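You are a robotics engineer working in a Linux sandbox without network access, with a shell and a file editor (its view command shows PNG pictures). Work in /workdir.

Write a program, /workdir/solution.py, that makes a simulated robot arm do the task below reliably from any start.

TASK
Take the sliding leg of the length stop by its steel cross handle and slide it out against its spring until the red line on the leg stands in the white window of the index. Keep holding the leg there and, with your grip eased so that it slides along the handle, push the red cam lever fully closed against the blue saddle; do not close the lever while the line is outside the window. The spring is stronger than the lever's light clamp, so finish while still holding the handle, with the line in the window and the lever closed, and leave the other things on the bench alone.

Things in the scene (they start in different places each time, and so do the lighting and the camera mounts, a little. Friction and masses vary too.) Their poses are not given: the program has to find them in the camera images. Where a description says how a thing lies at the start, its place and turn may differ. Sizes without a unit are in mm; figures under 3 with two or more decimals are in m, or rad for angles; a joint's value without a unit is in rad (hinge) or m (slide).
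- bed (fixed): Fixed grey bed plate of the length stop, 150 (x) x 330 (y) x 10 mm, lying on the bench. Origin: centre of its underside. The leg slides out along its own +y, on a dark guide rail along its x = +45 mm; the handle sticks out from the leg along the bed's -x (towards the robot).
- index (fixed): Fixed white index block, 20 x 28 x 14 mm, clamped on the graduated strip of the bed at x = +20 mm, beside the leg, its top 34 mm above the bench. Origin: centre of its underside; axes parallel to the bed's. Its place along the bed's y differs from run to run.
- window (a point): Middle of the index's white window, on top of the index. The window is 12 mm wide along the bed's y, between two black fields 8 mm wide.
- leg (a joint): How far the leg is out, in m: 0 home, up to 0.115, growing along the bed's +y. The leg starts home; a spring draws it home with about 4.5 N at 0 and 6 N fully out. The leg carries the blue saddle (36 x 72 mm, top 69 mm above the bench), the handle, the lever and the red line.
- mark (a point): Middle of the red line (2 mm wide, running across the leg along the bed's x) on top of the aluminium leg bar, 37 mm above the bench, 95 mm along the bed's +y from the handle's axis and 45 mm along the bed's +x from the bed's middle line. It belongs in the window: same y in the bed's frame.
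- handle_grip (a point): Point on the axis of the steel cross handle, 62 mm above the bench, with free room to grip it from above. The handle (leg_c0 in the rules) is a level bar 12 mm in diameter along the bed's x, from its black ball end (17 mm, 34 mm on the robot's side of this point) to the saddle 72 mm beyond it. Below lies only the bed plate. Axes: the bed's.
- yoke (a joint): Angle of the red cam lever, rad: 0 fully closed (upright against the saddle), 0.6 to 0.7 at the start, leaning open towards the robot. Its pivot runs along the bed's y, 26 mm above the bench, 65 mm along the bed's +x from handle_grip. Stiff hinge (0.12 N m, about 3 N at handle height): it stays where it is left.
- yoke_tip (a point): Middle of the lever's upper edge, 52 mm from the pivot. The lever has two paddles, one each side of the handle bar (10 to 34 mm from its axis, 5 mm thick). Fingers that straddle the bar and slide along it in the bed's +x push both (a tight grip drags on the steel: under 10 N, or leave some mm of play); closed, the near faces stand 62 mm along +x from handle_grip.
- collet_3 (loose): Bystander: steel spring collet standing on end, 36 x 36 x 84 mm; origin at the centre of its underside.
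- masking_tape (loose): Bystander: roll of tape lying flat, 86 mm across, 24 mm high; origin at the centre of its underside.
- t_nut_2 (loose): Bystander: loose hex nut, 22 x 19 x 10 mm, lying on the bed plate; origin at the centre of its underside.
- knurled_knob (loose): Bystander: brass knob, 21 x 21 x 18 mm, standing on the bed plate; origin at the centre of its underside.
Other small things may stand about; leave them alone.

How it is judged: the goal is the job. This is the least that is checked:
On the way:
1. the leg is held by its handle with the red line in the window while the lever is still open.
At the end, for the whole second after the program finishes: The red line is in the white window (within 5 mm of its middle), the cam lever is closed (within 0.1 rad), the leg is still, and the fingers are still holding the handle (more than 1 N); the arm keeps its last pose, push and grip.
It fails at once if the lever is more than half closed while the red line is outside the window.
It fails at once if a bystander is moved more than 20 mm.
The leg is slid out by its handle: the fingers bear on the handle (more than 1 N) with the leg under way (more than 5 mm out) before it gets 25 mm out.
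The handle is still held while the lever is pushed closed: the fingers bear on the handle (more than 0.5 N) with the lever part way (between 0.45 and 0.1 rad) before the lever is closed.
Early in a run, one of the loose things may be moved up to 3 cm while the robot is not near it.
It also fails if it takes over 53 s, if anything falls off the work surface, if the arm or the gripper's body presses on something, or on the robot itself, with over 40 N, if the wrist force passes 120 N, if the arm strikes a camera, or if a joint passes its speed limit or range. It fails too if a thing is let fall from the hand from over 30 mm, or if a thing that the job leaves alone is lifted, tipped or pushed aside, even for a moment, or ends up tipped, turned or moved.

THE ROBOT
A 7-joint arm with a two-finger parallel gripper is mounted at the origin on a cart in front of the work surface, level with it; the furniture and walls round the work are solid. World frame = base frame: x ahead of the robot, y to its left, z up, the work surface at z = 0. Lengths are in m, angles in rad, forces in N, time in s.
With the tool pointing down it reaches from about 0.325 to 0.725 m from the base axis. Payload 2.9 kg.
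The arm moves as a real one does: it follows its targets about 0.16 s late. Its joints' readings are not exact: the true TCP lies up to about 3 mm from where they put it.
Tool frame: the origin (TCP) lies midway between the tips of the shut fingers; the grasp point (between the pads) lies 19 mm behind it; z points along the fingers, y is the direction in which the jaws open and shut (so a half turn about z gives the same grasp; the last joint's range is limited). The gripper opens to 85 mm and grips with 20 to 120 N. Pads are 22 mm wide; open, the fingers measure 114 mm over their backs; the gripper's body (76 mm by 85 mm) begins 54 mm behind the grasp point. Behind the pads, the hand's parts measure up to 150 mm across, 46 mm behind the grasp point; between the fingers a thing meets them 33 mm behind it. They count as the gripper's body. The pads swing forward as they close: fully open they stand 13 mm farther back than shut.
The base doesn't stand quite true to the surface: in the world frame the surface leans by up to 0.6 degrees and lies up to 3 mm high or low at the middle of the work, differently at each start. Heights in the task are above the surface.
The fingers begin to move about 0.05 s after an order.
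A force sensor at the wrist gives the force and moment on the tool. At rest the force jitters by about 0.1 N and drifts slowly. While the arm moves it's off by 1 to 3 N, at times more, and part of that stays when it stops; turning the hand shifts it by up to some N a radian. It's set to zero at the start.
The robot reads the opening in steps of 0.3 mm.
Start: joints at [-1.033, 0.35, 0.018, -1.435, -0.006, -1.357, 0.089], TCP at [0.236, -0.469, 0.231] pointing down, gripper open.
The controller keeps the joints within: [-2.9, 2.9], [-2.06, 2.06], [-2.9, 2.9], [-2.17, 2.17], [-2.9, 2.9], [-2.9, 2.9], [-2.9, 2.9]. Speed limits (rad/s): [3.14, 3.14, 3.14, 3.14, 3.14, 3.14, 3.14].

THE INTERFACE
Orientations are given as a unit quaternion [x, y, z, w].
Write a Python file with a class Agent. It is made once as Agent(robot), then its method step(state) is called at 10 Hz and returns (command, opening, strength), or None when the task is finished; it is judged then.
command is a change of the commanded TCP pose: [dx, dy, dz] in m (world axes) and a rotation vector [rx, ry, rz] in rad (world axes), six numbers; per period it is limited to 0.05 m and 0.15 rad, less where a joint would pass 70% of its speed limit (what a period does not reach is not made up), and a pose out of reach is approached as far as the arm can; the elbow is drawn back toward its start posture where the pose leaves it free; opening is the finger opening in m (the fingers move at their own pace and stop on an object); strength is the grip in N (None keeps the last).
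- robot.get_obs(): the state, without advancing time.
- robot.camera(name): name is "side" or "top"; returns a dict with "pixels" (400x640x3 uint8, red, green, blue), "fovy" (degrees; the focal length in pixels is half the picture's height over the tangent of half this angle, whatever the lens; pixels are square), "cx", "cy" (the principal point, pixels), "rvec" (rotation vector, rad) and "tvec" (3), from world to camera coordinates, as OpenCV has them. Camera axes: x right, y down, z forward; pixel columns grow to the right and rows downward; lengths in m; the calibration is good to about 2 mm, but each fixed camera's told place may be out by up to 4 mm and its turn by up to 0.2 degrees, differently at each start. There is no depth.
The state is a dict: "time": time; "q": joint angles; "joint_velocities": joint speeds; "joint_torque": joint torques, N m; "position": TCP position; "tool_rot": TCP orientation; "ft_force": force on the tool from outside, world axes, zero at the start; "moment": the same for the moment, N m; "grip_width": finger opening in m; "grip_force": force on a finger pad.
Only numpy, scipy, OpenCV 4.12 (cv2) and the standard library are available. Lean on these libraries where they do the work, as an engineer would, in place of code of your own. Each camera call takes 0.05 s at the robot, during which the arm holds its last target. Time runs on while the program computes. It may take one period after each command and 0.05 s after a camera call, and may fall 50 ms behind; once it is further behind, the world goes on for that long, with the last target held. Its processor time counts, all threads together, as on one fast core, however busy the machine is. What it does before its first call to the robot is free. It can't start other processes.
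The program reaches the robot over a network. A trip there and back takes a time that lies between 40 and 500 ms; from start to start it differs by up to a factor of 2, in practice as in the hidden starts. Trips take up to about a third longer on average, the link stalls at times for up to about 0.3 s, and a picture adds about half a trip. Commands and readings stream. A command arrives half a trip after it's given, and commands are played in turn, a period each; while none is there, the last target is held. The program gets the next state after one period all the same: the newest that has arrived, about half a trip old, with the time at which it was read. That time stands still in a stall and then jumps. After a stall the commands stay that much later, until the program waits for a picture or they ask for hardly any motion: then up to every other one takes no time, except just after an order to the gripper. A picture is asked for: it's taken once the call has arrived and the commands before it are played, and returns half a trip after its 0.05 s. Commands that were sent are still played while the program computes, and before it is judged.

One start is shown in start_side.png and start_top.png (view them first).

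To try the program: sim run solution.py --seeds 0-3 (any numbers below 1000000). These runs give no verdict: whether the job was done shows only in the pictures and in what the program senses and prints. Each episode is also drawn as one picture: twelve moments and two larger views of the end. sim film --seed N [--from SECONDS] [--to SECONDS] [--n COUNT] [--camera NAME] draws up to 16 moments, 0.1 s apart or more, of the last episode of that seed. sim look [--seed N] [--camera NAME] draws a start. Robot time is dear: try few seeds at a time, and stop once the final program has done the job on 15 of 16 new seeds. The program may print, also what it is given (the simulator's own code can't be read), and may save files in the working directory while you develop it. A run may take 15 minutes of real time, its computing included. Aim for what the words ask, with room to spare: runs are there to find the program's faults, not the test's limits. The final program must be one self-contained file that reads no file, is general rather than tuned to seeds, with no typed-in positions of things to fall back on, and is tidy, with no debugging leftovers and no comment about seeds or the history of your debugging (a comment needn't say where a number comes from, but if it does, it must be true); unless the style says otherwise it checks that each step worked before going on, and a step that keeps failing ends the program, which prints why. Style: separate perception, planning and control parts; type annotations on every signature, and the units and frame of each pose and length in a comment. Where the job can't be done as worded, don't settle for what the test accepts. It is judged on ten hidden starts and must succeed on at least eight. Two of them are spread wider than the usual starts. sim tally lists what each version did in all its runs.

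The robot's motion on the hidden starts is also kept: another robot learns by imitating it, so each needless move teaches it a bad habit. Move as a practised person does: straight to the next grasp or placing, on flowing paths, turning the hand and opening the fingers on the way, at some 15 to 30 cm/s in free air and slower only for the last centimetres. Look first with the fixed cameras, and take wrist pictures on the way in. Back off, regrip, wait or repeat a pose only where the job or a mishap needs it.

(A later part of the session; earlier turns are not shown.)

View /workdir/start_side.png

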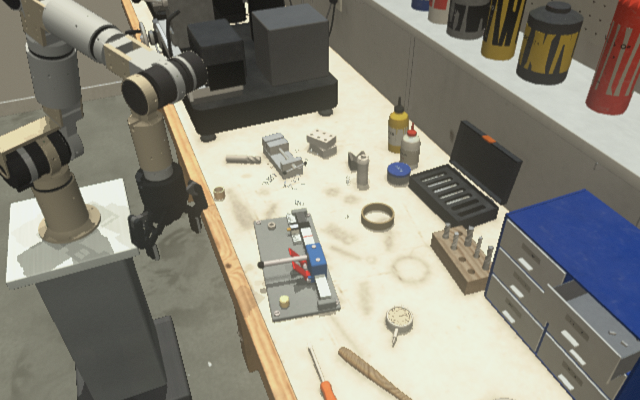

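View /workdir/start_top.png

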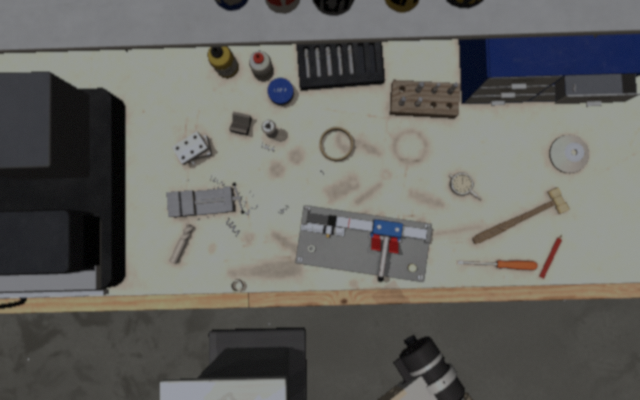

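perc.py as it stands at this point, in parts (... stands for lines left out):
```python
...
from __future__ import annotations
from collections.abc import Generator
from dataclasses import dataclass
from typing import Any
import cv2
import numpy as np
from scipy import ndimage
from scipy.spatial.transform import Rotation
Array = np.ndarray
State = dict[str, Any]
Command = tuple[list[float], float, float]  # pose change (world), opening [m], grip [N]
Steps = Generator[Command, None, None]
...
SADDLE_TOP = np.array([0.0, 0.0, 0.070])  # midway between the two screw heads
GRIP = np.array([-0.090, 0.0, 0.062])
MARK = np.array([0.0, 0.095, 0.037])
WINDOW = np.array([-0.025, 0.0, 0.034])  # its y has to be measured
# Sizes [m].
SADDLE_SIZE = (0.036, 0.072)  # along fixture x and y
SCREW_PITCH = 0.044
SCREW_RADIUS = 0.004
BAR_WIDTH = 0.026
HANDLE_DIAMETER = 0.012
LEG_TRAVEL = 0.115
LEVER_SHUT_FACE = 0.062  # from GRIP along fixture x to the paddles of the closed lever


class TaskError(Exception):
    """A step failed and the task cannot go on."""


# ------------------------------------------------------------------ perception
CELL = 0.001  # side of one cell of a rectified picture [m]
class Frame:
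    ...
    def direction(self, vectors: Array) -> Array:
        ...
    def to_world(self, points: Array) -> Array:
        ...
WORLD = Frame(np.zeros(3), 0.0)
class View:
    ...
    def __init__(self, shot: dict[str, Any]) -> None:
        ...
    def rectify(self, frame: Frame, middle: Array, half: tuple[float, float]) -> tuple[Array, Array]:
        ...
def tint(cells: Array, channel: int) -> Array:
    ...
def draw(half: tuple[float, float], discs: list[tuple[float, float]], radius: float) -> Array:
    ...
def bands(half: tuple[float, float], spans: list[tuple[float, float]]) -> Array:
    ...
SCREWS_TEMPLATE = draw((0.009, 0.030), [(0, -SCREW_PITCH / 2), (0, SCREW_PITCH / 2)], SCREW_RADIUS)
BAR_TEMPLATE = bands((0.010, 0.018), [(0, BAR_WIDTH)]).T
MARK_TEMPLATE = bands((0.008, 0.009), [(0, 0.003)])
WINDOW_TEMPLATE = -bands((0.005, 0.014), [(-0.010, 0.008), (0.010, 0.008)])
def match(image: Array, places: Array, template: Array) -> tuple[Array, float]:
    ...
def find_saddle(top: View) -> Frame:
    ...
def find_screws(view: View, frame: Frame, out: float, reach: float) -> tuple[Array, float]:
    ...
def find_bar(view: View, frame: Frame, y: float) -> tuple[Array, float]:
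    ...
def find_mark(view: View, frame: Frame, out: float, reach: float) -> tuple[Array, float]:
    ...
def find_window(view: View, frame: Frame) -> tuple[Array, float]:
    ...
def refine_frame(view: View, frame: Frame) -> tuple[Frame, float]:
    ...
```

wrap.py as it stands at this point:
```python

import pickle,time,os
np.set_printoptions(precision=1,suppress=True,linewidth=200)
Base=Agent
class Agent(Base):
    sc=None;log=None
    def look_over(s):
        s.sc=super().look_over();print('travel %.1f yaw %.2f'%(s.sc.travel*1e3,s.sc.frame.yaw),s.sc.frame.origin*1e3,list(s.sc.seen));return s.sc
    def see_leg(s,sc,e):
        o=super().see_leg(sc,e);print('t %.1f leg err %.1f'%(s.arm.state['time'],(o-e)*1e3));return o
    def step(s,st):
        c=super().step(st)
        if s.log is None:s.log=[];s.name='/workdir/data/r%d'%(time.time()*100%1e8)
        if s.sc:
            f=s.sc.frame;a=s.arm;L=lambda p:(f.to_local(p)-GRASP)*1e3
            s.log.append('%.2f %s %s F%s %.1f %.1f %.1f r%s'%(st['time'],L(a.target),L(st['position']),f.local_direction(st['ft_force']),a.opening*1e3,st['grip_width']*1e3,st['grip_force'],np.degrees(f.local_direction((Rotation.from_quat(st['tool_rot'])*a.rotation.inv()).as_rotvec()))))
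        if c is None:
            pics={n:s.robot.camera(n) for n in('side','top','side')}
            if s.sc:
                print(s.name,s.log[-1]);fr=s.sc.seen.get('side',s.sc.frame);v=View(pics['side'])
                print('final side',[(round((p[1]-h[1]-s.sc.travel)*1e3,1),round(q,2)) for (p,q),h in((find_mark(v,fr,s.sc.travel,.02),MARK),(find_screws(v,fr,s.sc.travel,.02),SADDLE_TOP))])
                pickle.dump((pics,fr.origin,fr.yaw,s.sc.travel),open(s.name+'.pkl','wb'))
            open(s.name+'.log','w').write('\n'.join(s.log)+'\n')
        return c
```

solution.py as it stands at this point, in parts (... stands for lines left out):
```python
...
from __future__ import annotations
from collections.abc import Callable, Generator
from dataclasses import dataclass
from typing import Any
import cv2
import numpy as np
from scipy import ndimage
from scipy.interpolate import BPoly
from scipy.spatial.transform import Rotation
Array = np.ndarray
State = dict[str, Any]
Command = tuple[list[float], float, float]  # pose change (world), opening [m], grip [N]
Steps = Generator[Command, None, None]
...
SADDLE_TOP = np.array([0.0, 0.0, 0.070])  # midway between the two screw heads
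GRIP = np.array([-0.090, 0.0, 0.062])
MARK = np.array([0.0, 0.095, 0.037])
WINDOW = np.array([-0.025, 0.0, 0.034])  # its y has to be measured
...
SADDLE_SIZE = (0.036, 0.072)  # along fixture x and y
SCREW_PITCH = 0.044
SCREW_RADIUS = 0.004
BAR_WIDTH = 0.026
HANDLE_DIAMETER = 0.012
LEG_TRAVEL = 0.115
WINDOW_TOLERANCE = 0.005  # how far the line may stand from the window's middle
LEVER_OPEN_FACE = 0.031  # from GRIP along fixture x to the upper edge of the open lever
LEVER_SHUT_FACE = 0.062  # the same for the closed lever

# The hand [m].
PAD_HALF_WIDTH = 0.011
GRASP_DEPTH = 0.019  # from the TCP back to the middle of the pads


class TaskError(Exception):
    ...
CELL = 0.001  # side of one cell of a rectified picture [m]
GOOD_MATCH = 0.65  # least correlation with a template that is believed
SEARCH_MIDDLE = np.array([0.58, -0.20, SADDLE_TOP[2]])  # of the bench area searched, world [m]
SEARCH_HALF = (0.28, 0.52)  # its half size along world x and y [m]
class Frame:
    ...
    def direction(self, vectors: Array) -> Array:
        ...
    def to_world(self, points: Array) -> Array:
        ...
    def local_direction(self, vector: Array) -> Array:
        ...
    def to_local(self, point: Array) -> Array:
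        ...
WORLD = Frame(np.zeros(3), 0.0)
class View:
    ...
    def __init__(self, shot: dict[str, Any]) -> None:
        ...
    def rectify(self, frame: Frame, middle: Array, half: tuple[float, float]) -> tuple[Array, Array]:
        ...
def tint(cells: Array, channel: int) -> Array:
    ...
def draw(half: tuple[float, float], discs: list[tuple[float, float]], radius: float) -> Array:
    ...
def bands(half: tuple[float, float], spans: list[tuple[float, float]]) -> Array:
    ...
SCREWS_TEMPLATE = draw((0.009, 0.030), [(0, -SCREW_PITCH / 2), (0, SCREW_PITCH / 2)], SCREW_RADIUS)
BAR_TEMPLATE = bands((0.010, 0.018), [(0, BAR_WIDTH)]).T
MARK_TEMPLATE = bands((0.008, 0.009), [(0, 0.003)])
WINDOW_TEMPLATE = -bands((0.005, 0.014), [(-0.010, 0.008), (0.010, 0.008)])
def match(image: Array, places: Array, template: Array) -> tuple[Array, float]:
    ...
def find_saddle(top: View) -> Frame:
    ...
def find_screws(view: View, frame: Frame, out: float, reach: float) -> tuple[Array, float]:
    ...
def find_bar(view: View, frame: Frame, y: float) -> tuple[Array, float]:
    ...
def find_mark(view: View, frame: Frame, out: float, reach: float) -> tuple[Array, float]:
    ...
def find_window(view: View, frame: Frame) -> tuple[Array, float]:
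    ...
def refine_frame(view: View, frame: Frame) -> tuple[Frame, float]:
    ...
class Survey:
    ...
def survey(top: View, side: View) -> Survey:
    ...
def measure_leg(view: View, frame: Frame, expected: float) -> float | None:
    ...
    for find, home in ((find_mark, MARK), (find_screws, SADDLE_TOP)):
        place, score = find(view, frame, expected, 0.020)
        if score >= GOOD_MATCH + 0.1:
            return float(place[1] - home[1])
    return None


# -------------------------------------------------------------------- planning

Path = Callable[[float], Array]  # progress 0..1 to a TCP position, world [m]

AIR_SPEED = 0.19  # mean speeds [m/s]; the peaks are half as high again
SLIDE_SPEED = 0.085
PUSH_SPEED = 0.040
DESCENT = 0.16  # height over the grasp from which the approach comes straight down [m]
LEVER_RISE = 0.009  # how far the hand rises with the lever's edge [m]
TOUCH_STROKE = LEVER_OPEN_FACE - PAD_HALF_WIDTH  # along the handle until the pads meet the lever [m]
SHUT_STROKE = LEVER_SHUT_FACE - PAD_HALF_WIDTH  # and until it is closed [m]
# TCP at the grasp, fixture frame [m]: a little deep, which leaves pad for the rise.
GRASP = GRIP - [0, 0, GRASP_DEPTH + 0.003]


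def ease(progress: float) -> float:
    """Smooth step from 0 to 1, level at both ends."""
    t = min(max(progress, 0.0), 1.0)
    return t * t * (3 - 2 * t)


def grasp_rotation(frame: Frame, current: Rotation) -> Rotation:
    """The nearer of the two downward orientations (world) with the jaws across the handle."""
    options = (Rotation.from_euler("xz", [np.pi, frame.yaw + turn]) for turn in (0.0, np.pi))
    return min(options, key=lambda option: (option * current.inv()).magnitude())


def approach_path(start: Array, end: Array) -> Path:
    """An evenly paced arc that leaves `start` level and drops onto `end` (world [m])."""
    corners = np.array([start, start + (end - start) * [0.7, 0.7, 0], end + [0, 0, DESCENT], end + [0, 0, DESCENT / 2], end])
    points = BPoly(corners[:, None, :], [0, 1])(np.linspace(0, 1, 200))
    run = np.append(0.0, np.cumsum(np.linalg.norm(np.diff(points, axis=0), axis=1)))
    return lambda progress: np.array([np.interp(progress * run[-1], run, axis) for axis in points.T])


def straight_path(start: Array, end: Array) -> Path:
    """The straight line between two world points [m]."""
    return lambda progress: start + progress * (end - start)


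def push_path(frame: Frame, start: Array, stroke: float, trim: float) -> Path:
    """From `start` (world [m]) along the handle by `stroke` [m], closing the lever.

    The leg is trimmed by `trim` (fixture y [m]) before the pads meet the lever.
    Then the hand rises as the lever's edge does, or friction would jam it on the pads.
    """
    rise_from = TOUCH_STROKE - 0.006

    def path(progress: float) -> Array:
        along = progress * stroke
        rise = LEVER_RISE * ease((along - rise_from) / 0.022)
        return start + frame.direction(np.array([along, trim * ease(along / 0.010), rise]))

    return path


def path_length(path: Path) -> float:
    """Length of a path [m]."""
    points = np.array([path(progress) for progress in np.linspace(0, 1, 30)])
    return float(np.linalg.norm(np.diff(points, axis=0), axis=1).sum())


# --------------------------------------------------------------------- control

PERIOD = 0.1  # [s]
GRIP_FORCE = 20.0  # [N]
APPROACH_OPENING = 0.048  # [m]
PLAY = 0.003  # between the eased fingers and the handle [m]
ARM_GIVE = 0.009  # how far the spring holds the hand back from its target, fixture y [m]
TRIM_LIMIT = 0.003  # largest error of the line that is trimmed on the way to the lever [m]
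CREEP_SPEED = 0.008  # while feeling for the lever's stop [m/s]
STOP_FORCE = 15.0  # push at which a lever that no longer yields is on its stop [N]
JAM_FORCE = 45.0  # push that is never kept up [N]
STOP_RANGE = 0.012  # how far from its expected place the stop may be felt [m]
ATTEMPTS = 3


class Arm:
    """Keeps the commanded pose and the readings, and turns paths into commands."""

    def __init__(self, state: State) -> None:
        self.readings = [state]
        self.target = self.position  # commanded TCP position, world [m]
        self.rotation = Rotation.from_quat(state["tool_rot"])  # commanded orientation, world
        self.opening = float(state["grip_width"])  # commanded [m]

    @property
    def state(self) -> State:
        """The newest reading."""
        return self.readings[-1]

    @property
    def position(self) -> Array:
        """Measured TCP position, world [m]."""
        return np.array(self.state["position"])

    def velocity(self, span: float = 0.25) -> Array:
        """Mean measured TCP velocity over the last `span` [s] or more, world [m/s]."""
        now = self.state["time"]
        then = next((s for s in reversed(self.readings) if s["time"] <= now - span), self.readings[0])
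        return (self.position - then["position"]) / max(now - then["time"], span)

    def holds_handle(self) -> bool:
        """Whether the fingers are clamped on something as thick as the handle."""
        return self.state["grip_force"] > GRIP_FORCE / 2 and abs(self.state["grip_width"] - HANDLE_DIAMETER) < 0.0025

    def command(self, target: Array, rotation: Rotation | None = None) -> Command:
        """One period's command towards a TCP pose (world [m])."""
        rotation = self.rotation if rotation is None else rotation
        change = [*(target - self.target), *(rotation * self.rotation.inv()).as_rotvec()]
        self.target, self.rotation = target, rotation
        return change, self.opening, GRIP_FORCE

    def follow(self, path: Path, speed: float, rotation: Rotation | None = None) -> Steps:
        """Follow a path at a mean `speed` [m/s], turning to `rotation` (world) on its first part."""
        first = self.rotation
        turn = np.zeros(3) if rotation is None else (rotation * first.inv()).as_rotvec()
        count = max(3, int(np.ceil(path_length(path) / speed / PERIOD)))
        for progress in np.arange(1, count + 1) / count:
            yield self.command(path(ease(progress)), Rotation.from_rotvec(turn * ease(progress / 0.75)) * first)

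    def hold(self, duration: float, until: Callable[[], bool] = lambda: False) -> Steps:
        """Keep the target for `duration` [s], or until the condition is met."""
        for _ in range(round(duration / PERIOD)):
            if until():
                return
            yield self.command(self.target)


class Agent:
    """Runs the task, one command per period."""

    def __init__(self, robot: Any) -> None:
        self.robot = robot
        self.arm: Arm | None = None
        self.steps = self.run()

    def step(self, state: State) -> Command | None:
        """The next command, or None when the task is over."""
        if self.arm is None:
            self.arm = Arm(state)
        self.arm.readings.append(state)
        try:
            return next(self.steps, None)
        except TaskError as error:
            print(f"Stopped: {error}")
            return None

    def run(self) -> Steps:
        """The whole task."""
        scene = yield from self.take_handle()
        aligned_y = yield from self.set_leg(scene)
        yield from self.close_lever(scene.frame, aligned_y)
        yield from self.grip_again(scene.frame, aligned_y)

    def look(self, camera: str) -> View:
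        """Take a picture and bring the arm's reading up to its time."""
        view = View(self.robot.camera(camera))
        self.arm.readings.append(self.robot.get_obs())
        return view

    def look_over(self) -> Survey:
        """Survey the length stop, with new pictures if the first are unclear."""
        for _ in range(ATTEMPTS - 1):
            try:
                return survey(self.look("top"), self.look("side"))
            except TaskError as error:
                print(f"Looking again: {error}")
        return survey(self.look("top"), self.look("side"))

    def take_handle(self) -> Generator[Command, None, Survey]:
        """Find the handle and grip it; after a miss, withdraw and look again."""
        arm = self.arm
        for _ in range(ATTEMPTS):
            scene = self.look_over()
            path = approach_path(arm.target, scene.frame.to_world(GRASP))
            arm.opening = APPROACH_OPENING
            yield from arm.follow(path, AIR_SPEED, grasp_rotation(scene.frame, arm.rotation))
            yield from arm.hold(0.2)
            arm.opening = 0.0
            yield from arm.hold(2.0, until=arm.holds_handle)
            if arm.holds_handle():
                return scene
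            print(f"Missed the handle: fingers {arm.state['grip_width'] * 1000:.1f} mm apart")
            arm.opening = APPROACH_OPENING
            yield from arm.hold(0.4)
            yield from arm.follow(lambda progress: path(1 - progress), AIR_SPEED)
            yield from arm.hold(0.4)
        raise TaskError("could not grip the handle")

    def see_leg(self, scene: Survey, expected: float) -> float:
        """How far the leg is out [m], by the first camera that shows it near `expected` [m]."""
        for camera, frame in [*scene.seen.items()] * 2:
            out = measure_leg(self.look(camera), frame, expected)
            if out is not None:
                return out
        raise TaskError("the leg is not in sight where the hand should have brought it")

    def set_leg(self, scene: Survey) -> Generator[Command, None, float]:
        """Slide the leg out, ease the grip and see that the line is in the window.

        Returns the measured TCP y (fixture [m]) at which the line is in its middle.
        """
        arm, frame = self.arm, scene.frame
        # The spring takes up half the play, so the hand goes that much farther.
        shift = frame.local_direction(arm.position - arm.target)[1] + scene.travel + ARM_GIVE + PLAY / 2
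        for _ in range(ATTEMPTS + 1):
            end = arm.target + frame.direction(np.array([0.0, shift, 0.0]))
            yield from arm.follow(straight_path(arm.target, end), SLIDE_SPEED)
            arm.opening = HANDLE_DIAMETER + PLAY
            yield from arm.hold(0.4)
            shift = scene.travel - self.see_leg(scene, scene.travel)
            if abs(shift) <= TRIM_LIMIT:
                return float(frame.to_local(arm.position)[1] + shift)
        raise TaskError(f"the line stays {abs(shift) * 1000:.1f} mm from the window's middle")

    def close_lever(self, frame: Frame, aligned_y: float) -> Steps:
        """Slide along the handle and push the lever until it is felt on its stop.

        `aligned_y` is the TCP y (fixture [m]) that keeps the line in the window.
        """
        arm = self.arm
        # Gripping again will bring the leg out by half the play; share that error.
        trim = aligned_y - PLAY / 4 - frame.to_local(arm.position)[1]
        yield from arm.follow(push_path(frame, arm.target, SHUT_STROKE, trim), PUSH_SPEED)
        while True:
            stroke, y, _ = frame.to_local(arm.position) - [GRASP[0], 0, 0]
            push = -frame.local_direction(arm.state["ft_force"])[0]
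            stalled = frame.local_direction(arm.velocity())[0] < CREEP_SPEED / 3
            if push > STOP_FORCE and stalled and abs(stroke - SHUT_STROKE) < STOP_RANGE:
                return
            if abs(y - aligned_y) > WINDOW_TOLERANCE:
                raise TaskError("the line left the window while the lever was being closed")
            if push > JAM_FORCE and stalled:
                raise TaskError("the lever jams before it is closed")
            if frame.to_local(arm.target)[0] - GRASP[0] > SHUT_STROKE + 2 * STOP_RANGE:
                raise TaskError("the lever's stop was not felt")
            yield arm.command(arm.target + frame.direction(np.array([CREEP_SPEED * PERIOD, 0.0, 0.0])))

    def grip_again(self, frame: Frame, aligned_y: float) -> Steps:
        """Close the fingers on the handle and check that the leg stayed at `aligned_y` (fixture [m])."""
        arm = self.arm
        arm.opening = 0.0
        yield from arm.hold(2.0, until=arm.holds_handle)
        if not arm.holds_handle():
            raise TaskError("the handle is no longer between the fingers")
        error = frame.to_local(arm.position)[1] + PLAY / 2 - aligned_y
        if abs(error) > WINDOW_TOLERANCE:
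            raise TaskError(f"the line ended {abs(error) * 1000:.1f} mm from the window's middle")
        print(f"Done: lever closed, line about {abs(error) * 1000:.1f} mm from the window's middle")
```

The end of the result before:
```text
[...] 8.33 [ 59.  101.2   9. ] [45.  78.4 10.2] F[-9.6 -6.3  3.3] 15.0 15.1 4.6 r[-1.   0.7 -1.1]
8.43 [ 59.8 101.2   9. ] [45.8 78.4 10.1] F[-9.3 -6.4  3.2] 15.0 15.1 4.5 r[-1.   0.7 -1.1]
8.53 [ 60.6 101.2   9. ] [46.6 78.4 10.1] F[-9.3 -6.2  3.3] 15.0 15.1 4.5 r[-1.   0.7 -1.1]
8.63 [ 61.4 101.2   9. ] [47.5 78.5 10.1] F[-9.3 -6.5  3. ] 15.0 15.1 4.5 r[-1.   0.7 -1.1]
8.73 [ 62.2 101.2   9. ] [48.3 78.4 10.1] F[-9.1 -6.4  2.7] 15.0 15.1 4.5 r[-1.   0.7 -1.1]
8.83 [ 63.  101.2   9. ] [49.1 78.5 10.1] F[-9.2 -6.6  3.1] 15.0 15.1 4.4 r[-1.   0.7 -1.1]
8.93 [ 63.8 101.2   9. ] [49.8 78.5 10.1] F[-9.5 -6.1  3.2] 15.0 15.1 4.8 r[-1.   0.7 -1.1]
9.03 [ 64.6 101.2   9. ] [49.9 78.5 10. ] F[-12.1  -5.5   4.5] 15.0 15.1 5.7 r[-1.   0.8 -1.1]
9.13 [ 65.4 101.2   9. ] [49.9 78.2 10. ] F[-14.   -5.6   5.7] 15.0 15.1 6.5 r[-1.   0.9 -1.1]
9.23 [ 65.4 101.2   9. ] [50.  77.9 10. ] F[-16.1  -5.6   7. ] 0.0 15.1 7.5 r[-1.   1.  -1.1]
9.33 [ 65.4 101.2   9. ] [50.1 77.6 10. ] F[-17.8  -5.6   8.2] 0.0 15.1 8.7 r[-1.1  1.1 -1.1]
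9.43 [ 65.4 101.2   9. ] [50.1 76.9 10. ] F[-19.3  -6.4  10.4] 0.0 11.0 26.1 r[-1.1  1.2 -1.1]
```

```bash
cd /workdir; tail -n +24 data/r21440235.log; echo; tail -n +24 data/r21440234.log
```

```text
2.70 [-0. -0.  0.] [-3.3 -2.7  5.5] F[0.2 0.4 0.8] 0.0 22.3 0.0 r[-0.3 -0.5 -0.1]
2.80 [-0.   2.5  0. ] [-2.5 -2.8  5.2] F[ 1.3 -2.8  3.3] 0.0 11.3 25.6 r[-0.4 -0.6 -0.6]
2.90 [-0.   9.3  0. ] [-2.5 -2.9  5.2] F[ 0.6 -3.2  1.4] 0.0 11.3 25.2 r[-0.4 -0.6 -0.5]
2.99 [-0.  19.1  0. ] [-2.5 -2.6  5.2] F[ 0.5 -4.2  0.3] 0.0 11.3 25.1 r[-0.4 -0.5 -0.4]
3.10 [-0.  30.7  0. ] [-2.5 -2.5  5.1] F[-0.9 -5.4  6.8] 0.0 11.3 25.9 r[-0.6 -0.4 -0.2]
3.20 [-0.  42.9  0. ] [-2.5  2.2  5.1] F[-0.  -5.4  8.1] 0.0 11.3 26.1 r[-0.7 -0.4 -0.1]
3.30 [ 0.  54.5  0. ] [-2.5 10.8  5.2] F[-0.8 -5.4  8.2] 0.0 11.3 26.1 r[-0.7 -0.4 -0.1]
3.40 [-0.  64.2  0. ] [-2.5 21.4  5.2] F[-1.  -6.   8.3] 0.0 11.3 26.1 r[-0.7 -0.4 -0.1]
3.50 [ 0. 71.  0.] [-2.5 32.8  5.3] F[-1.3 -5.4  7.4] 0.0 11.3 26.1 r[-0.7 -0.3 -0.1]
3.59 [ 0.  73.5  0. ] [-2.6 43.   5.3] F[-1.4 -5.5  7. ] 0.0 11.3 26.1 r[-0.7 -0.3 -0.1]
3.70 [ 0.  73.5  0. ] [-2.6 53.5  5.4] F[-1.8 -5.7  6.9] 15.0 11.3 26.1 r[-0.7 -0.3 -0.1]
3.80 [ 0.  73.5  0. ] [-2.5 60.3  5.4] F[-1.5 -5.3  7.5] 15.0 11.3 26.1 r[-0.7 -0.3 -0.1]
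3.90 [ 0.  73.5  0. ] [-2.6 64.3  4.9] F[-1.8 -5.1  5.7] 15.0 14.8 3.0 r[-0.7 -0.3  0. ]
3.99 [ 0.  73.5  0. ] [-2.5 65.6  4.9] F[-1.6 -5.3  6.2] 15.0 15.1 3.0 r[-0.7 -0.3 -0. ]
4.09 [ 0.7 73.5  0. ] [-2.5 66.   4.9] F[-1.3 -5.3  6. ] 15.0 15.1 3.0 r[-0.7 -0.3 -0.1]
4.34 [ 2.8 73.   0. ] [-2.6 66.8  4.9] F[-0.9 -5.5  5.5] 15.0 15.1 3.0 r[-0.7 -0.3 -0.1]
4.44 [ 6.  71.7  0. ] [-2.6 67.1  4.9] F[-1.1 -5.5  5.4] 15.0 15.1 3.0 r[-0.6 -0.3 -0.1]
4.54 [10.1 70.8  0. ] [-2.6 67.4  5. ] F[-1.9 -5.5  5. ] 15.0 15.1 3.0 r[-0.7 -0.3 -0.1]
4.64 [14.9 70.8  0. ] [-2.5 67.5  5.1] F[-4.8 -4.8 -0.5] 15.0 15.1 2.6 r[-0.7 -0.2 -0.1]
4.73 [20.1 70.8  1.7] [-1.2 67.   5.3] F[-4.9 -4.6  0.4] 15.0 15.1 2.5 r[-0.6 -0.1 -0.1]
4.84 [25.5 70.8  4.8] [ 2.9 65.9  5.5] F[-4.8 -4.7  0.8] 15.0 15.1 2.6 r[-0.7 -0.2 -0.2]
4.94 [30.9 70.8  7.8] [ 7.3 65.6  5.8] F[-5.  -4.9  0.1] 15.0 15.1 2.6 r[-0.6 -0.2 -0.2]
5.04 [36.1 70.8  9. ] [12.4 65.7  7.1] F[-4.9 -4.6 -0.9] 15.0 15.1 2.6 r[-0.6 -0.2 -0.2]
5.13 [40.9 70.8  9. ] [17.4 65.7  9.2] F[-4.  -4.7 -1.2] 15.0 15.1 2.6 r[-0.6 -0.2 -0.1]
5.24 [45.  70.8  9. ] [21.3 66.5 11.3] F[-6.8 -4.5 -3.8] 15.0 15.1 4.1 r[-0.4  0.1 -0.2]
5.33 [48.2 70.8  9. ] [24.2 66.1 12.9] F[-10.5  -4.4   2.6] 15.0 15.1 5.7 r[-0.4  0.2 -0.3]
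5.44 [50.3 70.8  9. ] [27.5 64.6 14.6] F[-13.4  -4.8   8.1] 15.0 15.1 7.2 r[-0.5  0.3 -0.5]
5.53 [51.  70.8  9. ] [31.8 64.  15.2] F[-10.4  -4.9   6.5] 15.0 15.1 5.4 r[-0.5  0.2 -0.5]
5.64 [51.8 70.8  9. ] [36.1 64.  15.2] F[-9.6 -5.3  5.1] 15.0 15.1 4.9 r[-0.6  0.1 -0.4]
5.74 [52.6 70.8  9. ] [38.6 64.  15.2] F[-9.3 -5.   4.8] 15.0 15.1 4.6 r[-0.6  0.1 -0.4]
5.83 [53.4 70.8  9. ] [40.  64.  15.2] F[-8.7 -5.1  4.5] 15.0 15.1 4.4 r[-0.6  0.2 -0.3]
5.94 [54.2 70.8  9. ] [41.2 64.  15.2] F[-8.7 -4.9  4.4] 15.0 15.1 4.3 r[-0.7  0.2 -0.3]
6.04 [55.  70.8  9. ] [42.  64.  15.2] F[-8.6 -5.1  4.4] 15.0 15.1 4.3 r[-0.7  0.2 -0.3]
6.14 [55.8 70.8  9. ] [42.9 64.  15.2] F[-8.5 -4.8  4.2] 15.0 15.1 4.2 r[-0.7  0.2 -0.3]
6.24 [56.6 70.8  9. ] [43.7 64.1 15.1] F[-8.6 -4.8  4.2] 15.0 15.1 4.2 r[-0.7  0.2 -0.3]
6.34 [57.4 70.8  9. ] [44.5 64.  15.1] F[-8.8 -4.7  3.9] 15.0 15.1 4.2 r[-0.7  0.2 -0.3]
6.44 [58.2 70.8  9. ] [45.4 64.  15.1] F[-8.4 -4.8  3.9] 15.0 15.1 4.2 r[-0.7  0.2 -0.3]
6.54 [59.  70.8  9. ] [46.2 64.  15.1] F[-8.3 -4.9  3.8] 15.0 15.1 4.1 r[-0.7  0.2 -0.3]
6.64 [59.8 70.8  9. ] [47.  64.  15.1] F[-8.1 -5.   3.8] 15.0 15.1 4.1 r[-0.7  0.2 -0.3]
6.74 [60.6 70.8  9. ] [47.9 64.  15.1] F[-8.1 -5.2  3.9] 15.0 15.1 4.1 r[-0.7  0.2 -0.3]
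6.84 [61.4 70.8  9. ] [48.7 64.  15.1] F[-8.  -4.8  3.5] 15.0 15.1 4.1 r[-0.7  0.2 -0.3]
6.94 [62.2 70.8  9. ] [49.5 64.  15. ] F[-7.8 -4.8  3.7] 15.0 15.1 4.0 r[-0.7  0.2 -0.3]
7.04 [63.  70.8  9. ] [50.3 64.1 15. ] F[-7.6 -5.   3.5] 15.0 15.1 4.0 r[-0.7  0.2 -0.3]
7.14 [63.8 70.8  9. ] [51.1 64.  15.1] F[-8.3 -5.   3.8] 15.0 15.1 4.4 r[-0.7  0.2 -0.3]
7.24 [64.6 70.8  9. ] [51.1 63.9 15.1] F[-9.2 -4.7  4.2] 15.0 15.1 4.8 r[-0.6  0.2 -0.3]
7.34 [65.4 70.8  9. ] [51.1 63.7 15. ] F[-10.6  -4.6   4.8] 15.0 15.1 5.2 r[-0.6  0.3 -0.3]
7.44 [66.2 70.8  9. ] [51.1 63.4 15. ] F[-11.6  -4.7   5.2] 15.0 15.1 5.8 r[-0.6  0.4 -0.4]
7.53 [67.  70.8  9. ] [51.2 63.1 15. ] F[-12.5  -4.7   5.3] 15.0 15.1 6.1 r[-0.7  0.4 -0.4]
7.64 [67.8 70.8  9. ] [51.2 62.8 15.1] F[-13.3  -4.7   5.9] 15.0 15.1 6.7 r[-0.7  0.5 -0.4]
7.74 [68.6 70.8  9. ] [51.2 62.5 15.1] F[-14.3  -4.8   6.5] 15.0 15.1 7.1 r[-0.7  0.6 -0.4]
7.84 [68.6 70.8  9. ] [51.3 62.3 15.1] F[-15.3  -4.5   6.5] 0.0 15.1 7.7 r[-0.7  0.6 -0.5]
7.94 [68.6 70.8  9. ] [51.3 62.  15.1] F[-16.2  -4.8   7. ] 0.0 15.1 8.2 r[-0.7  0.7 -0.5]
8.04 [68.6 70.8  9. ] [51.3 61.7 15.1] F[-17.1  -5.1   8.4] 0.0 11.0 26.2 r[-0.7  0.7 -0.5]

2.70 [-0. -0.  0.] [-1.1 -3.6 13.8] F[-0.3 -0.2 -0.8] 48.0 48.1 0.0 r[-0.3 -0.7  0.1]
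2.80 [-0. -0.  0.] [-2.1 -3.9  9.1] F[-0.3 -0.6 -0. ] 0.0 48.1 0.0 r[-0.2 -0.6 -0.1]
2.90 [-0. -0.  0.] [-2.5 -3.8  7.1] F[-0.2 -0.4  0.3] 0.0 48.1 0.0 r[-0.2 -0.6 -0.2]
3.00 [-0. -0.  0.] [-3.  -3.6  6.1] F[-0.4 -0.4  0.2] 0.0 37.1 0.0 r[-0.1 -0.6 -0.3]
3.10 [-0. -0.  0.] [-3.8 -1.6  5.4] F[0.4 5.3 4.8] 0.0 22.3 2.9 r[ 0.2 -0.4 -1. ]
3.20 [0.  2.2 0. ] [-3.3  3.6  5.1] F[-7.7 13.9 13.5] 0.0 11.0 24.1 r[ 0.6 -0.2 -0.2]
3.30 [-0.   8.3  0. ] [-3.4  3.6  5.1] F[-3.9 11.2 10.6] 0.0 11.0 23.7 r[ 0.6 -0.2 -0.2]
3.40 [-0.  17.2  0. ] [-3.4  3.7  5.1] F[-1.7  8.1  8.8] 0.0 11.0 23.5 r[ 0.5 -0.2 -0.2]
3.50 [-0.  28.1  0. ] [-3.4  3.7  5.1] F[-2.9  5.5 11.2] 0.0 11.0 23.7 r[ 0.3 -0.2 -0.2]
3.60 [ 0.  39.9  0. ] [-3.3  3.8  5. ] F[-0.7 -1.1 14.1] 0.0 11.0 24.0 r[-0.1 -0.4 -0.3]
3.70 [ 0.  51.7  0. ] [-3.4  4.2  5.1] F[ 7.  -6.5  8.1] 0.0 11.0 23.4 r[-0.7 -0.7 -0.4]
3.80 [-0.  62.5  0. ] [-3.4 13.2  5.1] F[ 5.6 -5.   9.6] 0.0 11.0 23.5 r[-0.8 -0.8 -0.4]
3.90 [-0.  71.5  0. ] [-3.4 24.4  5.2] F[ 5.3 -6.2  9.4] 0.0 11.0 23.5 r[-0.8 -0.7 -0.4]
4.00 [-0.  77.5  0. ] [-3.4 35.6  5.2] F[ 5.  -6.6  9.7] 0.0 11.0 23.5 r[-0.8 -0.7 -0.4]
4.10 [-0.  79.8  0. ] [-3.4 46.   5.3] F[ 4.4 -6.2  9.8] 0.0 11.0 23.5 r[-0.8 -0.7 -0.4]
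4.20 [-0.  79.8  0. ] [-3.4 54.9  5.3] F[ 4.9 -5.9  9.4] 15.0 11.0 23.5 r[-0.8 -0.7 -0.4]
4.29 [-0.  79.8  0. ] [-3.4 60.8  5.3] F[ 4.3 -5.9  9.9] 15.0 11.0 23.5 r[-0.8 -0.7 -0.4]
4.40 [-0.  79.8  0. ] [-4.5 64.9  4. ] F[ 3.4 -5.9  4.7] 15.0 14.8 2.9 r[-0.7 -0.5 -0.4]
4.50 [-0.  79.8  0. ] [-4.6 65.7  3.9] F[ 3.6 -6.1  4.7] 15.0 15.1 3.0 r[-0.7 -0.5 -0.4]
4.60 [-0.  81.1  0. ] [-4.6 66.2  3.9] F[ 4.  -6.3  4.4] 15.0 15.1 3.0 r[-0.7 -0.6 -0.5]
4.84 [-0.  83.5  0. ] [-4.6 67.   3.9] F[ 4.5 -5.9  3.8] 15.0 15.1 3.0 r[-0.7 -0.6 -0.5]
4.94 [-0.  84.8  0. ] [-4.6 67.4  3.9] F[ 4.2 -6.   3.6] 15.0 15.1 3.0 r[-0.7 -0.6 -0.5]
5.04 [-0.  84.8  0. ] [-4.6 67.9  3.9] F[ 4.2 -6.4  4.2] 15.0 15.1 3.0 r[-0.7 -0.6 -0.5]
5.14 [-0.  84.8  0. ] [-4.6 69.4  3.9] F[ 4.1 -6.1  4.6] 15.0 15.1 3.0 r[-0.7 -0.6 -0.5]
5.24 [-0.  84.8  0. ] [-4.6 70.5  3.9] F[ 4.1 -6.   4.5] 15.0 15.1 3.0 r[-0.7 -0.5 -0.5]
5.34 [-0.  84.8  0. ] [-4.6 70.9  3.9] F[ 4.1 -6.   4.1] 15.0 15.1 3.0 r[-0.7 -0.6 -0.5]
5.44 [ 0.7 84.8  0. ] [-4.6 71.3  3.9] F[ 4.6 -6.1  3.8] 15.0 15.1 3.0 r[-0.7 -0.6 -0.5]
5.67 [ 2.8 84.6  0. ] [-4.6 72.   3.9] F[ 5.2 -6.2  3.4] 15.0 15.1 3.0 r[-0.7 -0.6 -0.5]
5.78 [ 6.  84.3  0. ] [-4.6 72.2  4. ] F[ 5.4 -6.2  3.1] 15.0 15.1 3.0 r[-0.7 -0.6 -0.5]
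5.88 [10.1 84.   0. ] [-4.6 72.6  4. ] F[ 4.3 -5.9  2.5] 15.0 15.1 3.0 r[-0.7 -0.5 -0.5]
5.97 [14.9 84.   0. ] [-4.5 72.3  4.1] F[ 1.4 -4.8 -1.9] 15.0 15.1 2.4 r[-0.7 -0.5 -0.6]
6.08 [20.1 84.   1.7] [-4.5 69.9  4.1] F[-0.5 -6.8 -4.5] 15.0 15.1 2.7 r[-0.7 -0.3 -0.9]
6.17 [25.5 84.   4.8] [-4.2 70.2  4. ] F[-6.4 -5.7  0.4] 15.0 15.1 2.8 r[-0.5  0.2 -1.1]
6.28 [30.9 84.   7.8] [-0.4 70.   4.4] F[-5.5 -5.2 -0.7] 15.0 15.1 2.5 r[-0.5  0.2 -1.4]
6.38 [36.1 84.   9. ] [ 4.3 69.7  5.7] F[-5.1 -4.9 -2.1] 15.0 15.1 2.5 r[-0.5  0.3 -1.5]
6.47 [40.9 84.   9. ] [ 8.9 69.4  7.9] F[-4.6 -5.4 -2. ] 15.0 15.1 2.5 r[-0.5  0.2 -1.4]
6.58 [45. 84.  9.] [14.3 68.8 10.5] F[-4.9 -5.  -1.3] 15.0 15.1 2.5 r[-0.5  0.2 -1.4]
6.67 [48.2 84.   9. ] [18.7 68.4 11.9] F[-5.  -4.9 -0.7] 15.0 15.1 2.5 r[-0.5  0.2 -1.5]
6.78 [50.3 84.   9. ] [21.2 67.8 12.3] F[-11.6  -4.8   2.7] 15.0 15.1 5.9 r[-0.5  0.6 -1.4]
6.88 [51. 84.  9.] [22.5 66.1 12.8] F[-17.8  -5.2   8.3] 15.0 15.1 9.2 r[-0.5  0.9 -1.5]
6.97 [51. 84.  9.] [24.1 64.5 13.8] F[-21.4  -5.1  13.9] 15.0 15.1 11.4 r[-0.6  1.  -1.5]
```

```bash
cd /workdir; python3 - <<'E'
s=open('solution.py').read()
s=s.replace('''LEVER_OPEN_FACE = 0.031  # from GRIP along fixture x to the upper edge of the open lever
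LEVER_SHUT_FACE = 0.062  # the same for the closed lever
''','''LEVER_SHUT_FACE = 0.062  # from GRIP along fixture x to the paddles of the closed lever
''')
s=s[:s.index('# -------------------------------------------------------------------- planning')]
s+='''# -------------------------------------------------------------------- planning

PERIOD = 0.1  # between commands [s]
AIR_SPEED = 0.19  # mean speed in free air; the peak is half as high again [m/s]
SLIDE_SPEED = 0.14  # top speed with the leg [m/s]
PUSH_SPEED = 0.040  # top speed along the handle [m/s]
CREEP_SPEED = 0.010  # while feeling for the lever's stop [m/s]
ACCELERATION = 0.4  # with the handle in the hand [m/s^2]
CLOSING_RATE = 3.5  # speed per distance left, near a goal [1/s]
DESCENT = 0.16  # height over the grasp at which the approach bends down [m]
STOP_SHORT = 0.005  # how far short of its target the arm's friction leaves it [m]
# The fingertips lead by this angle about fixture y [rad]. Upright fingers would
# meet the open lever so obliquely that friction could lock it on the pads.
LEAN = 0.18
GRASP = GRIP + GRASP_DEPTH * np.array([np.sin(LEAN), 0.0, -np.cos(LEAN)])  # TCP, fixture [m]
SHUT_X = GRIP[0] + LEVER_SHUT_FACE - PAD_HALF_WIDTH  # TCP with the lever closed, fixture x [m]

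Pose = tuple[Array, Rotation]  # of the TCP, world [m]


def smooth_step(progress: Array) -> Array:
    """Rise from 0 to 1, level at both ends."""
    t = np.clip(progress, 0.0, 1.0)
    return t * t * (3 - 2 * t)


def grasp_rotation(frame: Frame, current: Rotation) -> Rotation:
    """The nearer of the two orientations (world) with the jaws across the handle."""
    options = (Rotation.from_euler("xzyz", [np.pi, turn, -LEAN, frame.yaw]) for turn in (0.0, np.pi))
    return min(options, key=lambda option: (option * current.inv()).magnitude())


def plan_approach(start: Pose, frame: Frame) -> list[Pose]:
    """One pose per period on an arc that leaves `start` level and drops onto the handle."""
    first, first_rotation = start
    last = frame.to_world(GRASP)
    last = last + STOP_SHORT * (last - first) / np.linalg.norm(last - first)
    up = np.array([0.0, 0.0, DESCENT])
    corners = np.array([first, first + (last - first) * [0.7, 0.7, 0.0], last + up, last + up / 2, last])
    curve = BPoly(corners[:, None, :], [0, 1])(np.linspace(0, 1, 200))
    run = np.append(0.0, np.cumsum(np.linalg.norm(np.diff(curve, axis=0), axis=1)))
    progress = np.linspace(0, 1, int(run[-1] / AIR_SPEED / PERIOD) + 2)
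    points = np.column_stack([np.interp(smooth_step(progress) * run[-1], run, axis) for axis in curve.T])
    turn = (grasp_rotation(frame, first_rotation) * first_rotation.inv()).as_rotvec()
    rotations = Rotation.from_rotvec(smooth_step(progress / 0.75)[:, None] * turn) * first_rotation
    return list(zip(points, rotations))[1:]


def next_speed(speed: float, left: float, top_speed: float) -> float:
    """Speed [m/s] for the next period, from the last one's and the distance left [m]."""
    return max(0.0, min(speed + ACCELERATION * PERIOD, top_speed, CLOSING_RATE * left))


# --------------------------------------------------------------------- control

GRIP_FORCE = 20.0  # [N]
APPROACH_OPENING = 0.048  # [m]
PLAY = 0.003  # between the eased fingers and the handle [m]
EASE_AT = 0.010  # the grip eases when the leg has this far to go [m]
ARRIVED = 0.002  # distance left at which a slide is over [m]
TRIM_LIMIT = 0.003  # largest error of the line with which the lever is pushed at all [m]
TRIM_RATE = 3.0  # sideways speed per error of the line during the push [1/s]
STOP_FORCE = 18.0  # push at which a lever that no longer yields is on its stop [N]
JAM_FORCE = 45.0  # push that is never kept up [N]
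STOP_RANGE = 0.011  # how far from its expected place the stop may be felt [m]
ATTEMPTS = 3


class Arm:
    """The commanded pose, the readings, and the lag between the two.

    The arm gives way under load by a centimetre or more, and its readings come
    late, so moves in contact are steered by where it is `heading`.
    """

    def __init__(self, state: State) -> None:
        self.readings = [state]
        self.target = self.position  # commanded TCP position, world [m]
        self.rotation = Rotation.from_quat(state["tool_rot"])  # commanded orientation, world
        self.opening = float(state["grip_width"])  # commanded [m]
        self.clock = float(state["time"])  # time of the next command, on the readings' scale [s]
        self.sent = [(self.clock, self.target)]  # past targets with their times
        self.lag = 0.3  # from a command to the reading that shows it [s]

    @property
    def state(self) -> State:
        """The newest reading."""
        return self.readings[-1]

    @property
    def position(self) -> Array:
        """Measured TCP position, world [m]."""
        return np.array(self.state["position"])

    def read(self, state: State) -> None:
        """Take in a reading."""
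        self.readings.append(state)
        if state["time"] > self.clock:
            self.sent.append((state["time"] - PERIOD / 2, self.target))
            self.clock = state["time"]

    def targets_at(self, times: Array) -> Array:
        """The targets (n, 3), world [m], that were commanded at the given times [s]."""
        stamps, targets = zip(*sorted(self.sent, key=lambda entry: entry[0]))
        return np.column_stack([np.interp(times, stamps, axis) for axis in np.transpose(targets)])

    def learn_lag(self, since: float) -> None:
        """Set the lag from the free motion read after the time `since` [s]."""
        recent = [state for state in self.readings if state["time"] >= since]
        times = np.array([state["time"] for state in recent])
        positions = np.array([state["position"] for state in recent])
        lags = np.arange(0.1, 1.2, 0.02)
        self.lag = float(min(lags, key=lambda lag: (self.targets_at(times - lag) - positions).var(axis=0).sum()))

    def heading(self) -> Array:
        """Where the TCP will be once the commands under way have acted, world [m]."""
        acted = self.targets_at(self.state["time"] - self.lag + np.array([-0.15, -0.05, 0.0, 0.05, 0.1]))
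        return self.position + self.target - acted.mean(axis=0)

    def velocity(self) -> Array:
        """Mean measured TCP velocity over the last few periods, world [m/s]."""
        now, span = self.state["time"], 2.5 * PERIOD
        then = next((s for s in reversed(self.readings) if s["time"] <= now - span), self.readings[0])
        return (self.position - then["position"]) / max(now - then["time"], span)

    def holds_handle(self) -> bool:
        """Whether the fingers are clamped on something as thick as the handle."""
        clamped = self.state["grip_force"] > GRIP_FORCE / 2
        return clamped and self.state["grip_width"] - HANDLE_DIAMETER < PLAY / 3 and self.state["grip_width"] > 0.009

    def command(self, target: Array, rotation: Rotation) -> Command:
        """One period's command to a TCP pose (world [m])."""
        change = [*(target - self.target), *(rotation * self.rotation.inv()).as_rotvec()]
        self.target, self.rotation = target, rotation
        self.sent.append((self.clock, target))
        self.clock += PERIOD
        return change, self.opening, GRIP_FORCE

    def drive(self, velocity: Array) -> Command:
        """One period's command at a velocity (world [m/s])."""
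        return self.command(self.target + velocity * PERIOD, self.rotation)

    def follow(self, poses: list[Pose]) -> Steps:
        """Go through the poses, one each period."""
        for pose in poses:
            yield self.command(*pose)

    def hold(self, duration: float, until: Callable[[], bool] = lambda: False) -> Steps:
        """Keep the target for `duration` [s], or until the condition is met."""
        for _ in range(round(duration / PERIOD)):
            if until():
                return
            yield self.drive(np.zeros(3))


class Agent:
    """Runs the task, one command per period."""

    def __init__(self, robot: Any) -> None:
        self.robot = robot
        self.arm: Arm | None = None
        self.steps = self.run()

    def step(self, state: State) -> Command | None:
        """The next command, or None when the task is over."""
        if self.arm is None:
            self.arm = Arm(state)
        self.arm.read(state)
        try:
            return next(self.steps, None)
        except TaskError as error:
            print(f"Stopped: {error}")
            return None

    def run(self) -> Steps:
        """The whole task."""
        scene = yield from self.take_handle()
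        aligned_y = yield from self.set_leg(scene)
        yield from self.close_lever(scene.frame, aligned_y)
        yield from self.grip_again(scene.frame, aligned_y)

    def look(self, camera: str) -> View:
        """Take a picture and bring the arm's reading up to its time."""
        view = View(self.robot.camera(camera))
        self.arm.read(self.robot.get_obs())
        return view

    def look_over(self) -> Survey:
        """Survey the length stop, with new pictures if the first are unclear."""
        for _ in range(ATTEMPTS - 1):
            try:
                return survey(self.look("top"), self.look("side"))
            except TaskError as error:
                print(f"Looking again: {error}")
        return survey(self.look("top"), self.look("side"))

    def take_handle(self) -> Generator[Command, None, Survey]:
        """Find the handle and grip it; after a miss, withdraw and look again."""
        arm = self.arm
        for _ in range(ATTEMPTS):
            scene = self.look_over()
            poses = plan_approach((arm.target, arm.rotation), scene.frame)
            arm.opening = APPROACH_OPENING
            yield from arm.follow(poses[:len(poses) // 3])
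            under_way = arm.clock
            yield from arm.follow(poses[len(poses) // 3:])
            yield from arm.hold(0.1)
            arm.opening = 0.0
            yield from arm.hold(0.2)
            arm.learn_lag(under_way)
            yield from arm.hold(2.0, until=arm.holds_handle)
            if arm.holds_handle():
                return scene
            print(f"Missed the handle: fingers {arm.state['grip_width'] * 1000:.1f} mm apart")
            arm.opening = APPROACH_OPENING
            yield from arm.hold(0.4)
            yield from arm.follow(poses[::-1])
            yield from arm.hold(0.4)
        raise TaskError("could not grip the handle")

    def slide_to(self, frame: Frame, goal_y: float) -> Steps:
        """Bring the measured TCP to `goal_y` (fixture [m]), easing the grip as it arrives."""
        arm = self.arm
        sense = np.sign(goal_y - frame.to_local(arm.position)[1])
        along = frame.direction(np.array([0.0, sense, 0.0]))
        goal = frame.to_world(np.array([0.0, goal_y, 0.0]))
        speed = 0.0
        for _ in range(round(6.0 / PERIOD)):
            left = (goal - arm.heading()) @ along
            if left < EASE_AT:
                arm.opening = HANDLE_DIAMETER + PLAY
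            eased = arm.state["grip_width"] > HANDLE_DIAMETER + PLAY / 2
            if eased and (goal - arm.position) @ along < ARRIVED:
                return
            if -np.array(arm.state["ft_force"]) @ along > JAM_FORCE:
                raise TaskError("the leg is blocked")
            speed = next_speed(speed, left, SLIDE_SPEED)
            yield arm.drive(speed * along)
        raise TaskError("the leg does not reach the index")

    def see_leg(self, scene: Survey) -> float:
        """How far the leg is out [m], by the first camera that shows it near the index."""
        for camera, frame in [*scene.seen.items()] * 2:
            out = measure_leg(self.look(camera), frame, scene.travel)
            if out is not None:
                return out
        raise TaskError("the red line is not in sight near the window")

    def set_leg(self, scene: Survey) -> Generator[Command, None, float]:
        """Slide the leg out and see that the line is in the window.

        Returns the measured TCP y (fixture [m]) that puts the line in the
        window's middle while the grip is eased.
        """
        arm, frame = self.arm, scene.frame
        # The spring takes up half the play, so the hand goes that much farther.
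        aligned_y = frame.to_local(arm.position)[1] + scene.travel + PLAY / 2
        for _ in range(ATTEMPTS):
            yield from self.slide_to(frame, aligned_y)
            error = scene.travel - self.see_leg(scene)
            aligned_y = frame.to_local(arm.position)[1] + error
            if abs(error) <= TRIM_LIMIT:
                return float(aligned_y)
        raise TaskError(f"the line stays {abs(error) * 1000:.1f} mm from the window's middle")

    def close_lever(self, frame: Frame, aligned_y: float) -> Steps:
        """Slide along the handle and push the lever until it is felt on its stop.

        The TCP is kept at `aligned_y` (fixture [m]); the push waits if it strays.
        """
        arm = self.arm
        speed = 0.0
        for _ in range(round(15.0 / PERIOD)):
            x, y, _ = frame.to_local(arm.position)
            push = -frame.local_direction(arm.state["ft_force"])[0]
            stalled = frame.local_direction(arm.velocity())[0] < CREEP_SPEED / 4
            if stalled and push > STOP_FORCE and abs(x - SHUT_X) < STOP_RANGE:
                return
            if stalled and push > JAM_FORCE:
                raise TaskError("the lever jams before it is closed")
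            if x > SHUT_X + STOP_RANGE:
                raise TaskError("the lever's stop was not felt")
            next_x, next_y, _ = frame.to_local(arm.heading())
            allowed = np.interp(abs(y - aligned_y), [TRIM_LIMIT - 0.001, TRIM_LIMIT + 0.001], [PUSH_SPEED, 0.0])
            speed = next_speed(speed, max(SHUT_X - next_x, CREEP_SPEED / CLOSING_RATE), allowed)
            yield arm.drive(frame.direction(np.array([speed, TRIM_RATE * (aligned_y - next_y), 0.0])))
        raise TaskError("the lever could not be closed with the line in the window")

    def grip_again(self, frame: Frame, aligned_y: float) -> Steps:
        """Close the fingers on the handle and check the line against `aligned_y` (fixture [m])."""
        arm = self.arm
        arm.opening = 0.0
        yield from arm.hold(2.0, until=arm.holds_handle)
        if not arm.holds_handle():
            raise TaskError("the handle is no longer between the fingers")
        error = abs(frame.to_local(arm.position)[1] + PLAY / 2 - aligned_y)
        if error > WINDOW_TOLERANCE:
            raise TaskError(f"the line ended {error * 1000:.1f} mm from the window's middle")
        print(f"Done: lever closed, line about {error * 1000:.1f} mm from the window's middle")
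'''
open('solution.py','w').write(s)
w=open('wrap.py').read()
w=w.replace("def see_leg(s,sc,e):\n        o=super().see_leg(sc,e);print('t %.1f leg err %.1f'%(s.arm.state['time'],(o-e)*1e3));return o",
"""def close_lever(s,f,y):
        s.ay=y;s.n0=len(s.arm.readings);yield from super().close_lever(f,y)
        e=[(f.to_local(r['position'])[1]-y)*1e3 for r in s.arm.readings[s.n0:]]
        print('push y err %.1f..%.1f stop x %.1f z %.1f'%(min(e),max(e),(f.to_local(s.arm.position)[0]-SHUT_X)*1e3,f.to_local(s.arm.position)[2]*1e3))
    def see_leg(s,sc):
        o=super().see_leg(sc);print('t %.1f lag %.2f leg err %.1f'%(s.arm.state['time'],s.arm.lag,(o-sc.travel)*1e3));return o""")
w=w.replace("round((p[1]-h[1]-s.sc.travel)*1e3,1)","round(float(p[1]-h[1]-s.sc.travel)*1e3,1)")
w=w.replace("            pics={n","            time.sleep(0)\n            pics={n").replace("            time.sleep(0)\n","")
open('wrap.py','w').write(w)
E
cat solution.py wrap.py > dev.py; sim run dev.py --seeds 1-3 | tee out.txt; for f in $(grep -o '/workdir/data/r[0-9]*' out.txt | tail -2); do tail -n +22 $f.log; echo; done
```

```text
seed 1: stopped at 0.27 s: the program stopped with an error, or used up its computing time (0.27 s)
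  peaks (forces smoothed over 0.04 s; joint_speed as a share of its limit): {'wrist_N': 0.9, 'joint_speed': 0.0}
  printed:
    Traceback (most recent call last):
      File "/workdir/dev.py", line 550, in step
        c=super().step(st)
      File "/workdir/dev.py", line 405, in step
        return next(self.steps, None)
      File "/workdir/dev.py", line 412, in run
        scene = yield from self.take_handle()
                ^^^^^^^^^^^^^^^^^^^^^^^^^^^^^
      File "/workdir/dev.py", line 437, in take_handle
        poses = plan_approach((arm.target, arm.rotation), scene.frame)
      File "/workdir/dev.py", line 279, in plan_approach
        turn = (grasp_rotation(frame, first_rotation) * first_rotation.inv()).as_rotvec()
                ~~~~~~~~~~~~~~^^^^^^^^^^^^^^^^^^^^^^^
      File "/workdir/dev.py", line 265, in grasp_rotation
        return min(options, key=lambda option: (option * current.inv()).magnitude())
      File "/workdir/dev.py", line 264, in <genexpr>
        options = (Rotation.from_euler("xzyz", [np.pi, turn, -LEAN, frame.yaw]) for turn in (0.0, np.pi))
                   ~~~~~~~~~~~~~~~~~~~^^^^^^^^^^^^^^^^^^^^^^^^^^^^^^^^^^^^^^^^^
      File "scipy/spatial/transform/_rotation.pyx", line 1413, in scipy.spatial.transform._rotation.Rotation.from_euler
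    ValueError: Expected axis specification to be a non-empty string of upto 3 characters, got xzyz
    travel 65.8 yaw 0.27 [ 530.3 -414.1    0. ] ['top', 'side']
seed 2: stopped at 0.36 s: the program stopped with an error, or used up its computing time (0.36 s)
  peaks (forces smoothed over 0.04 s; joint_speed as a share of its limit): {'wrist_N': 0.18, 'joint_speed': 0.01}
  printed:
    Traceback (most recent call last):
      File "/workdir/dev.py", line 550, in step
        c=super().step(st)
      File "/workdir/dev.py", line 405, in step
        return next(self.steps, None)
      File "/workdir/dev.py", line 412, in run
        scene = yield from self.take_handle()
                ^^^^^^^^^^^^^^^^^^^^^^^^^^^^^
      File "/workdir/dev.py", line 437, in take_handle
        poses = plan_approach((arm.target, arm.rotation), scene.frame)
      File "/workdir/dev.py", line 279, in plan_approach
        turn = (grasp_rotation(frame, first_rotation) * first_rotation.inv()).as_rotvec()
                ~~~~~~~~~~~~~~^^^^^^^^^^^^^^^^^^^^^^^
      File "/workdir/dev.py", line 265, in grasp_rotation
        return min(options, key=lambda option: (option * current.inv()).magnitude())
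      File "/workdir/dev.py", line 264, in <genexpr>
        options = (Rotation.from_euler("xzyz", [np.pi, turn, -LEAN, frame.yaw]) for turn in (0.0, np.pi))
                   ~~~~~~~~~~~~~~~~~~~^^^^^^^^^^^^^^^^^^^^^^^^^^^^^^^^^^^^^^^^^
      File "scipy/spatial/transform/_rotation.pyx", line 1413, in scipy.spatial.transform._rotation.Rotation.from_euler
    ValueError: Expected axis specification to be a non-empty string of upto 3 characters, got xzyz
    travel 83.8 yaw -0.25 [ 629.6 -365.3    0. ] ['top', 'side']
seed 3: stopped at 0.25 s: the program stopped with an error, or used up its computing time (0.25 s)
  peaks (forces smoothed over 0.04 s; joint_speed as a share of its limit): {'wrist_N': 0.85, 'joint_speed': 0.0}
  printed:
    Traceback (most recent call last):
      File "/workdir/dev.py", line 550, in step
        c=super().step(st)
      File "/workdir/dev.py", line 405, in step
        return next(self.steps, None)
      File "/workdir/dev.py", line 412, in run
        scene = yield from self.take_handle()
                ^^^^^^^^^^^^^^^^^^^^^^^^^^^^^
      File "/workdir/dev.py", line 437, in take_handle
        poses = plan_approach((arm.target, arm.rotation), scene.frame)
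      File "/workdir/dev.py", line 279, in plan_approach
        turn = (grasp_rotation(frame, first_rotation) * first_rotation.inv()).as_rotvec()
                ~~~~~~~~~~~~~~^^^^^^^^^^^^^^^^^^^^^^^
      File "/workdir/dev.py", line 265, in grasp_rotation
        return min(options, key=lambda option: (option * current.inv()).magnitude())
      File "/workdir/dev.py", line 264, in <genexpr>
        options = (Rotation.from_euler("xzyz", [np.pi, turn, -LEAN, frame.yaw]) for turn in (0.0, np.pi))
                   ~~~~~~~~~~~~~~~~~~~^^^^^^^^^^^^^^^^^^^^^^^^^^^^^^^^^^^^^^^^^
      File "scipy/spatial/transform/_rotation.pyx", line 1413, in scipy.spatial.transform._rotation.Rotation.from_euler
    ValueError: Expected axis specification to be a non-empty string of upto 3 characters, got xzyz
    travel 65.7 yaw 0.05 [ 592.7 -354.6    0. ] ['top', 'side']
3 run
```

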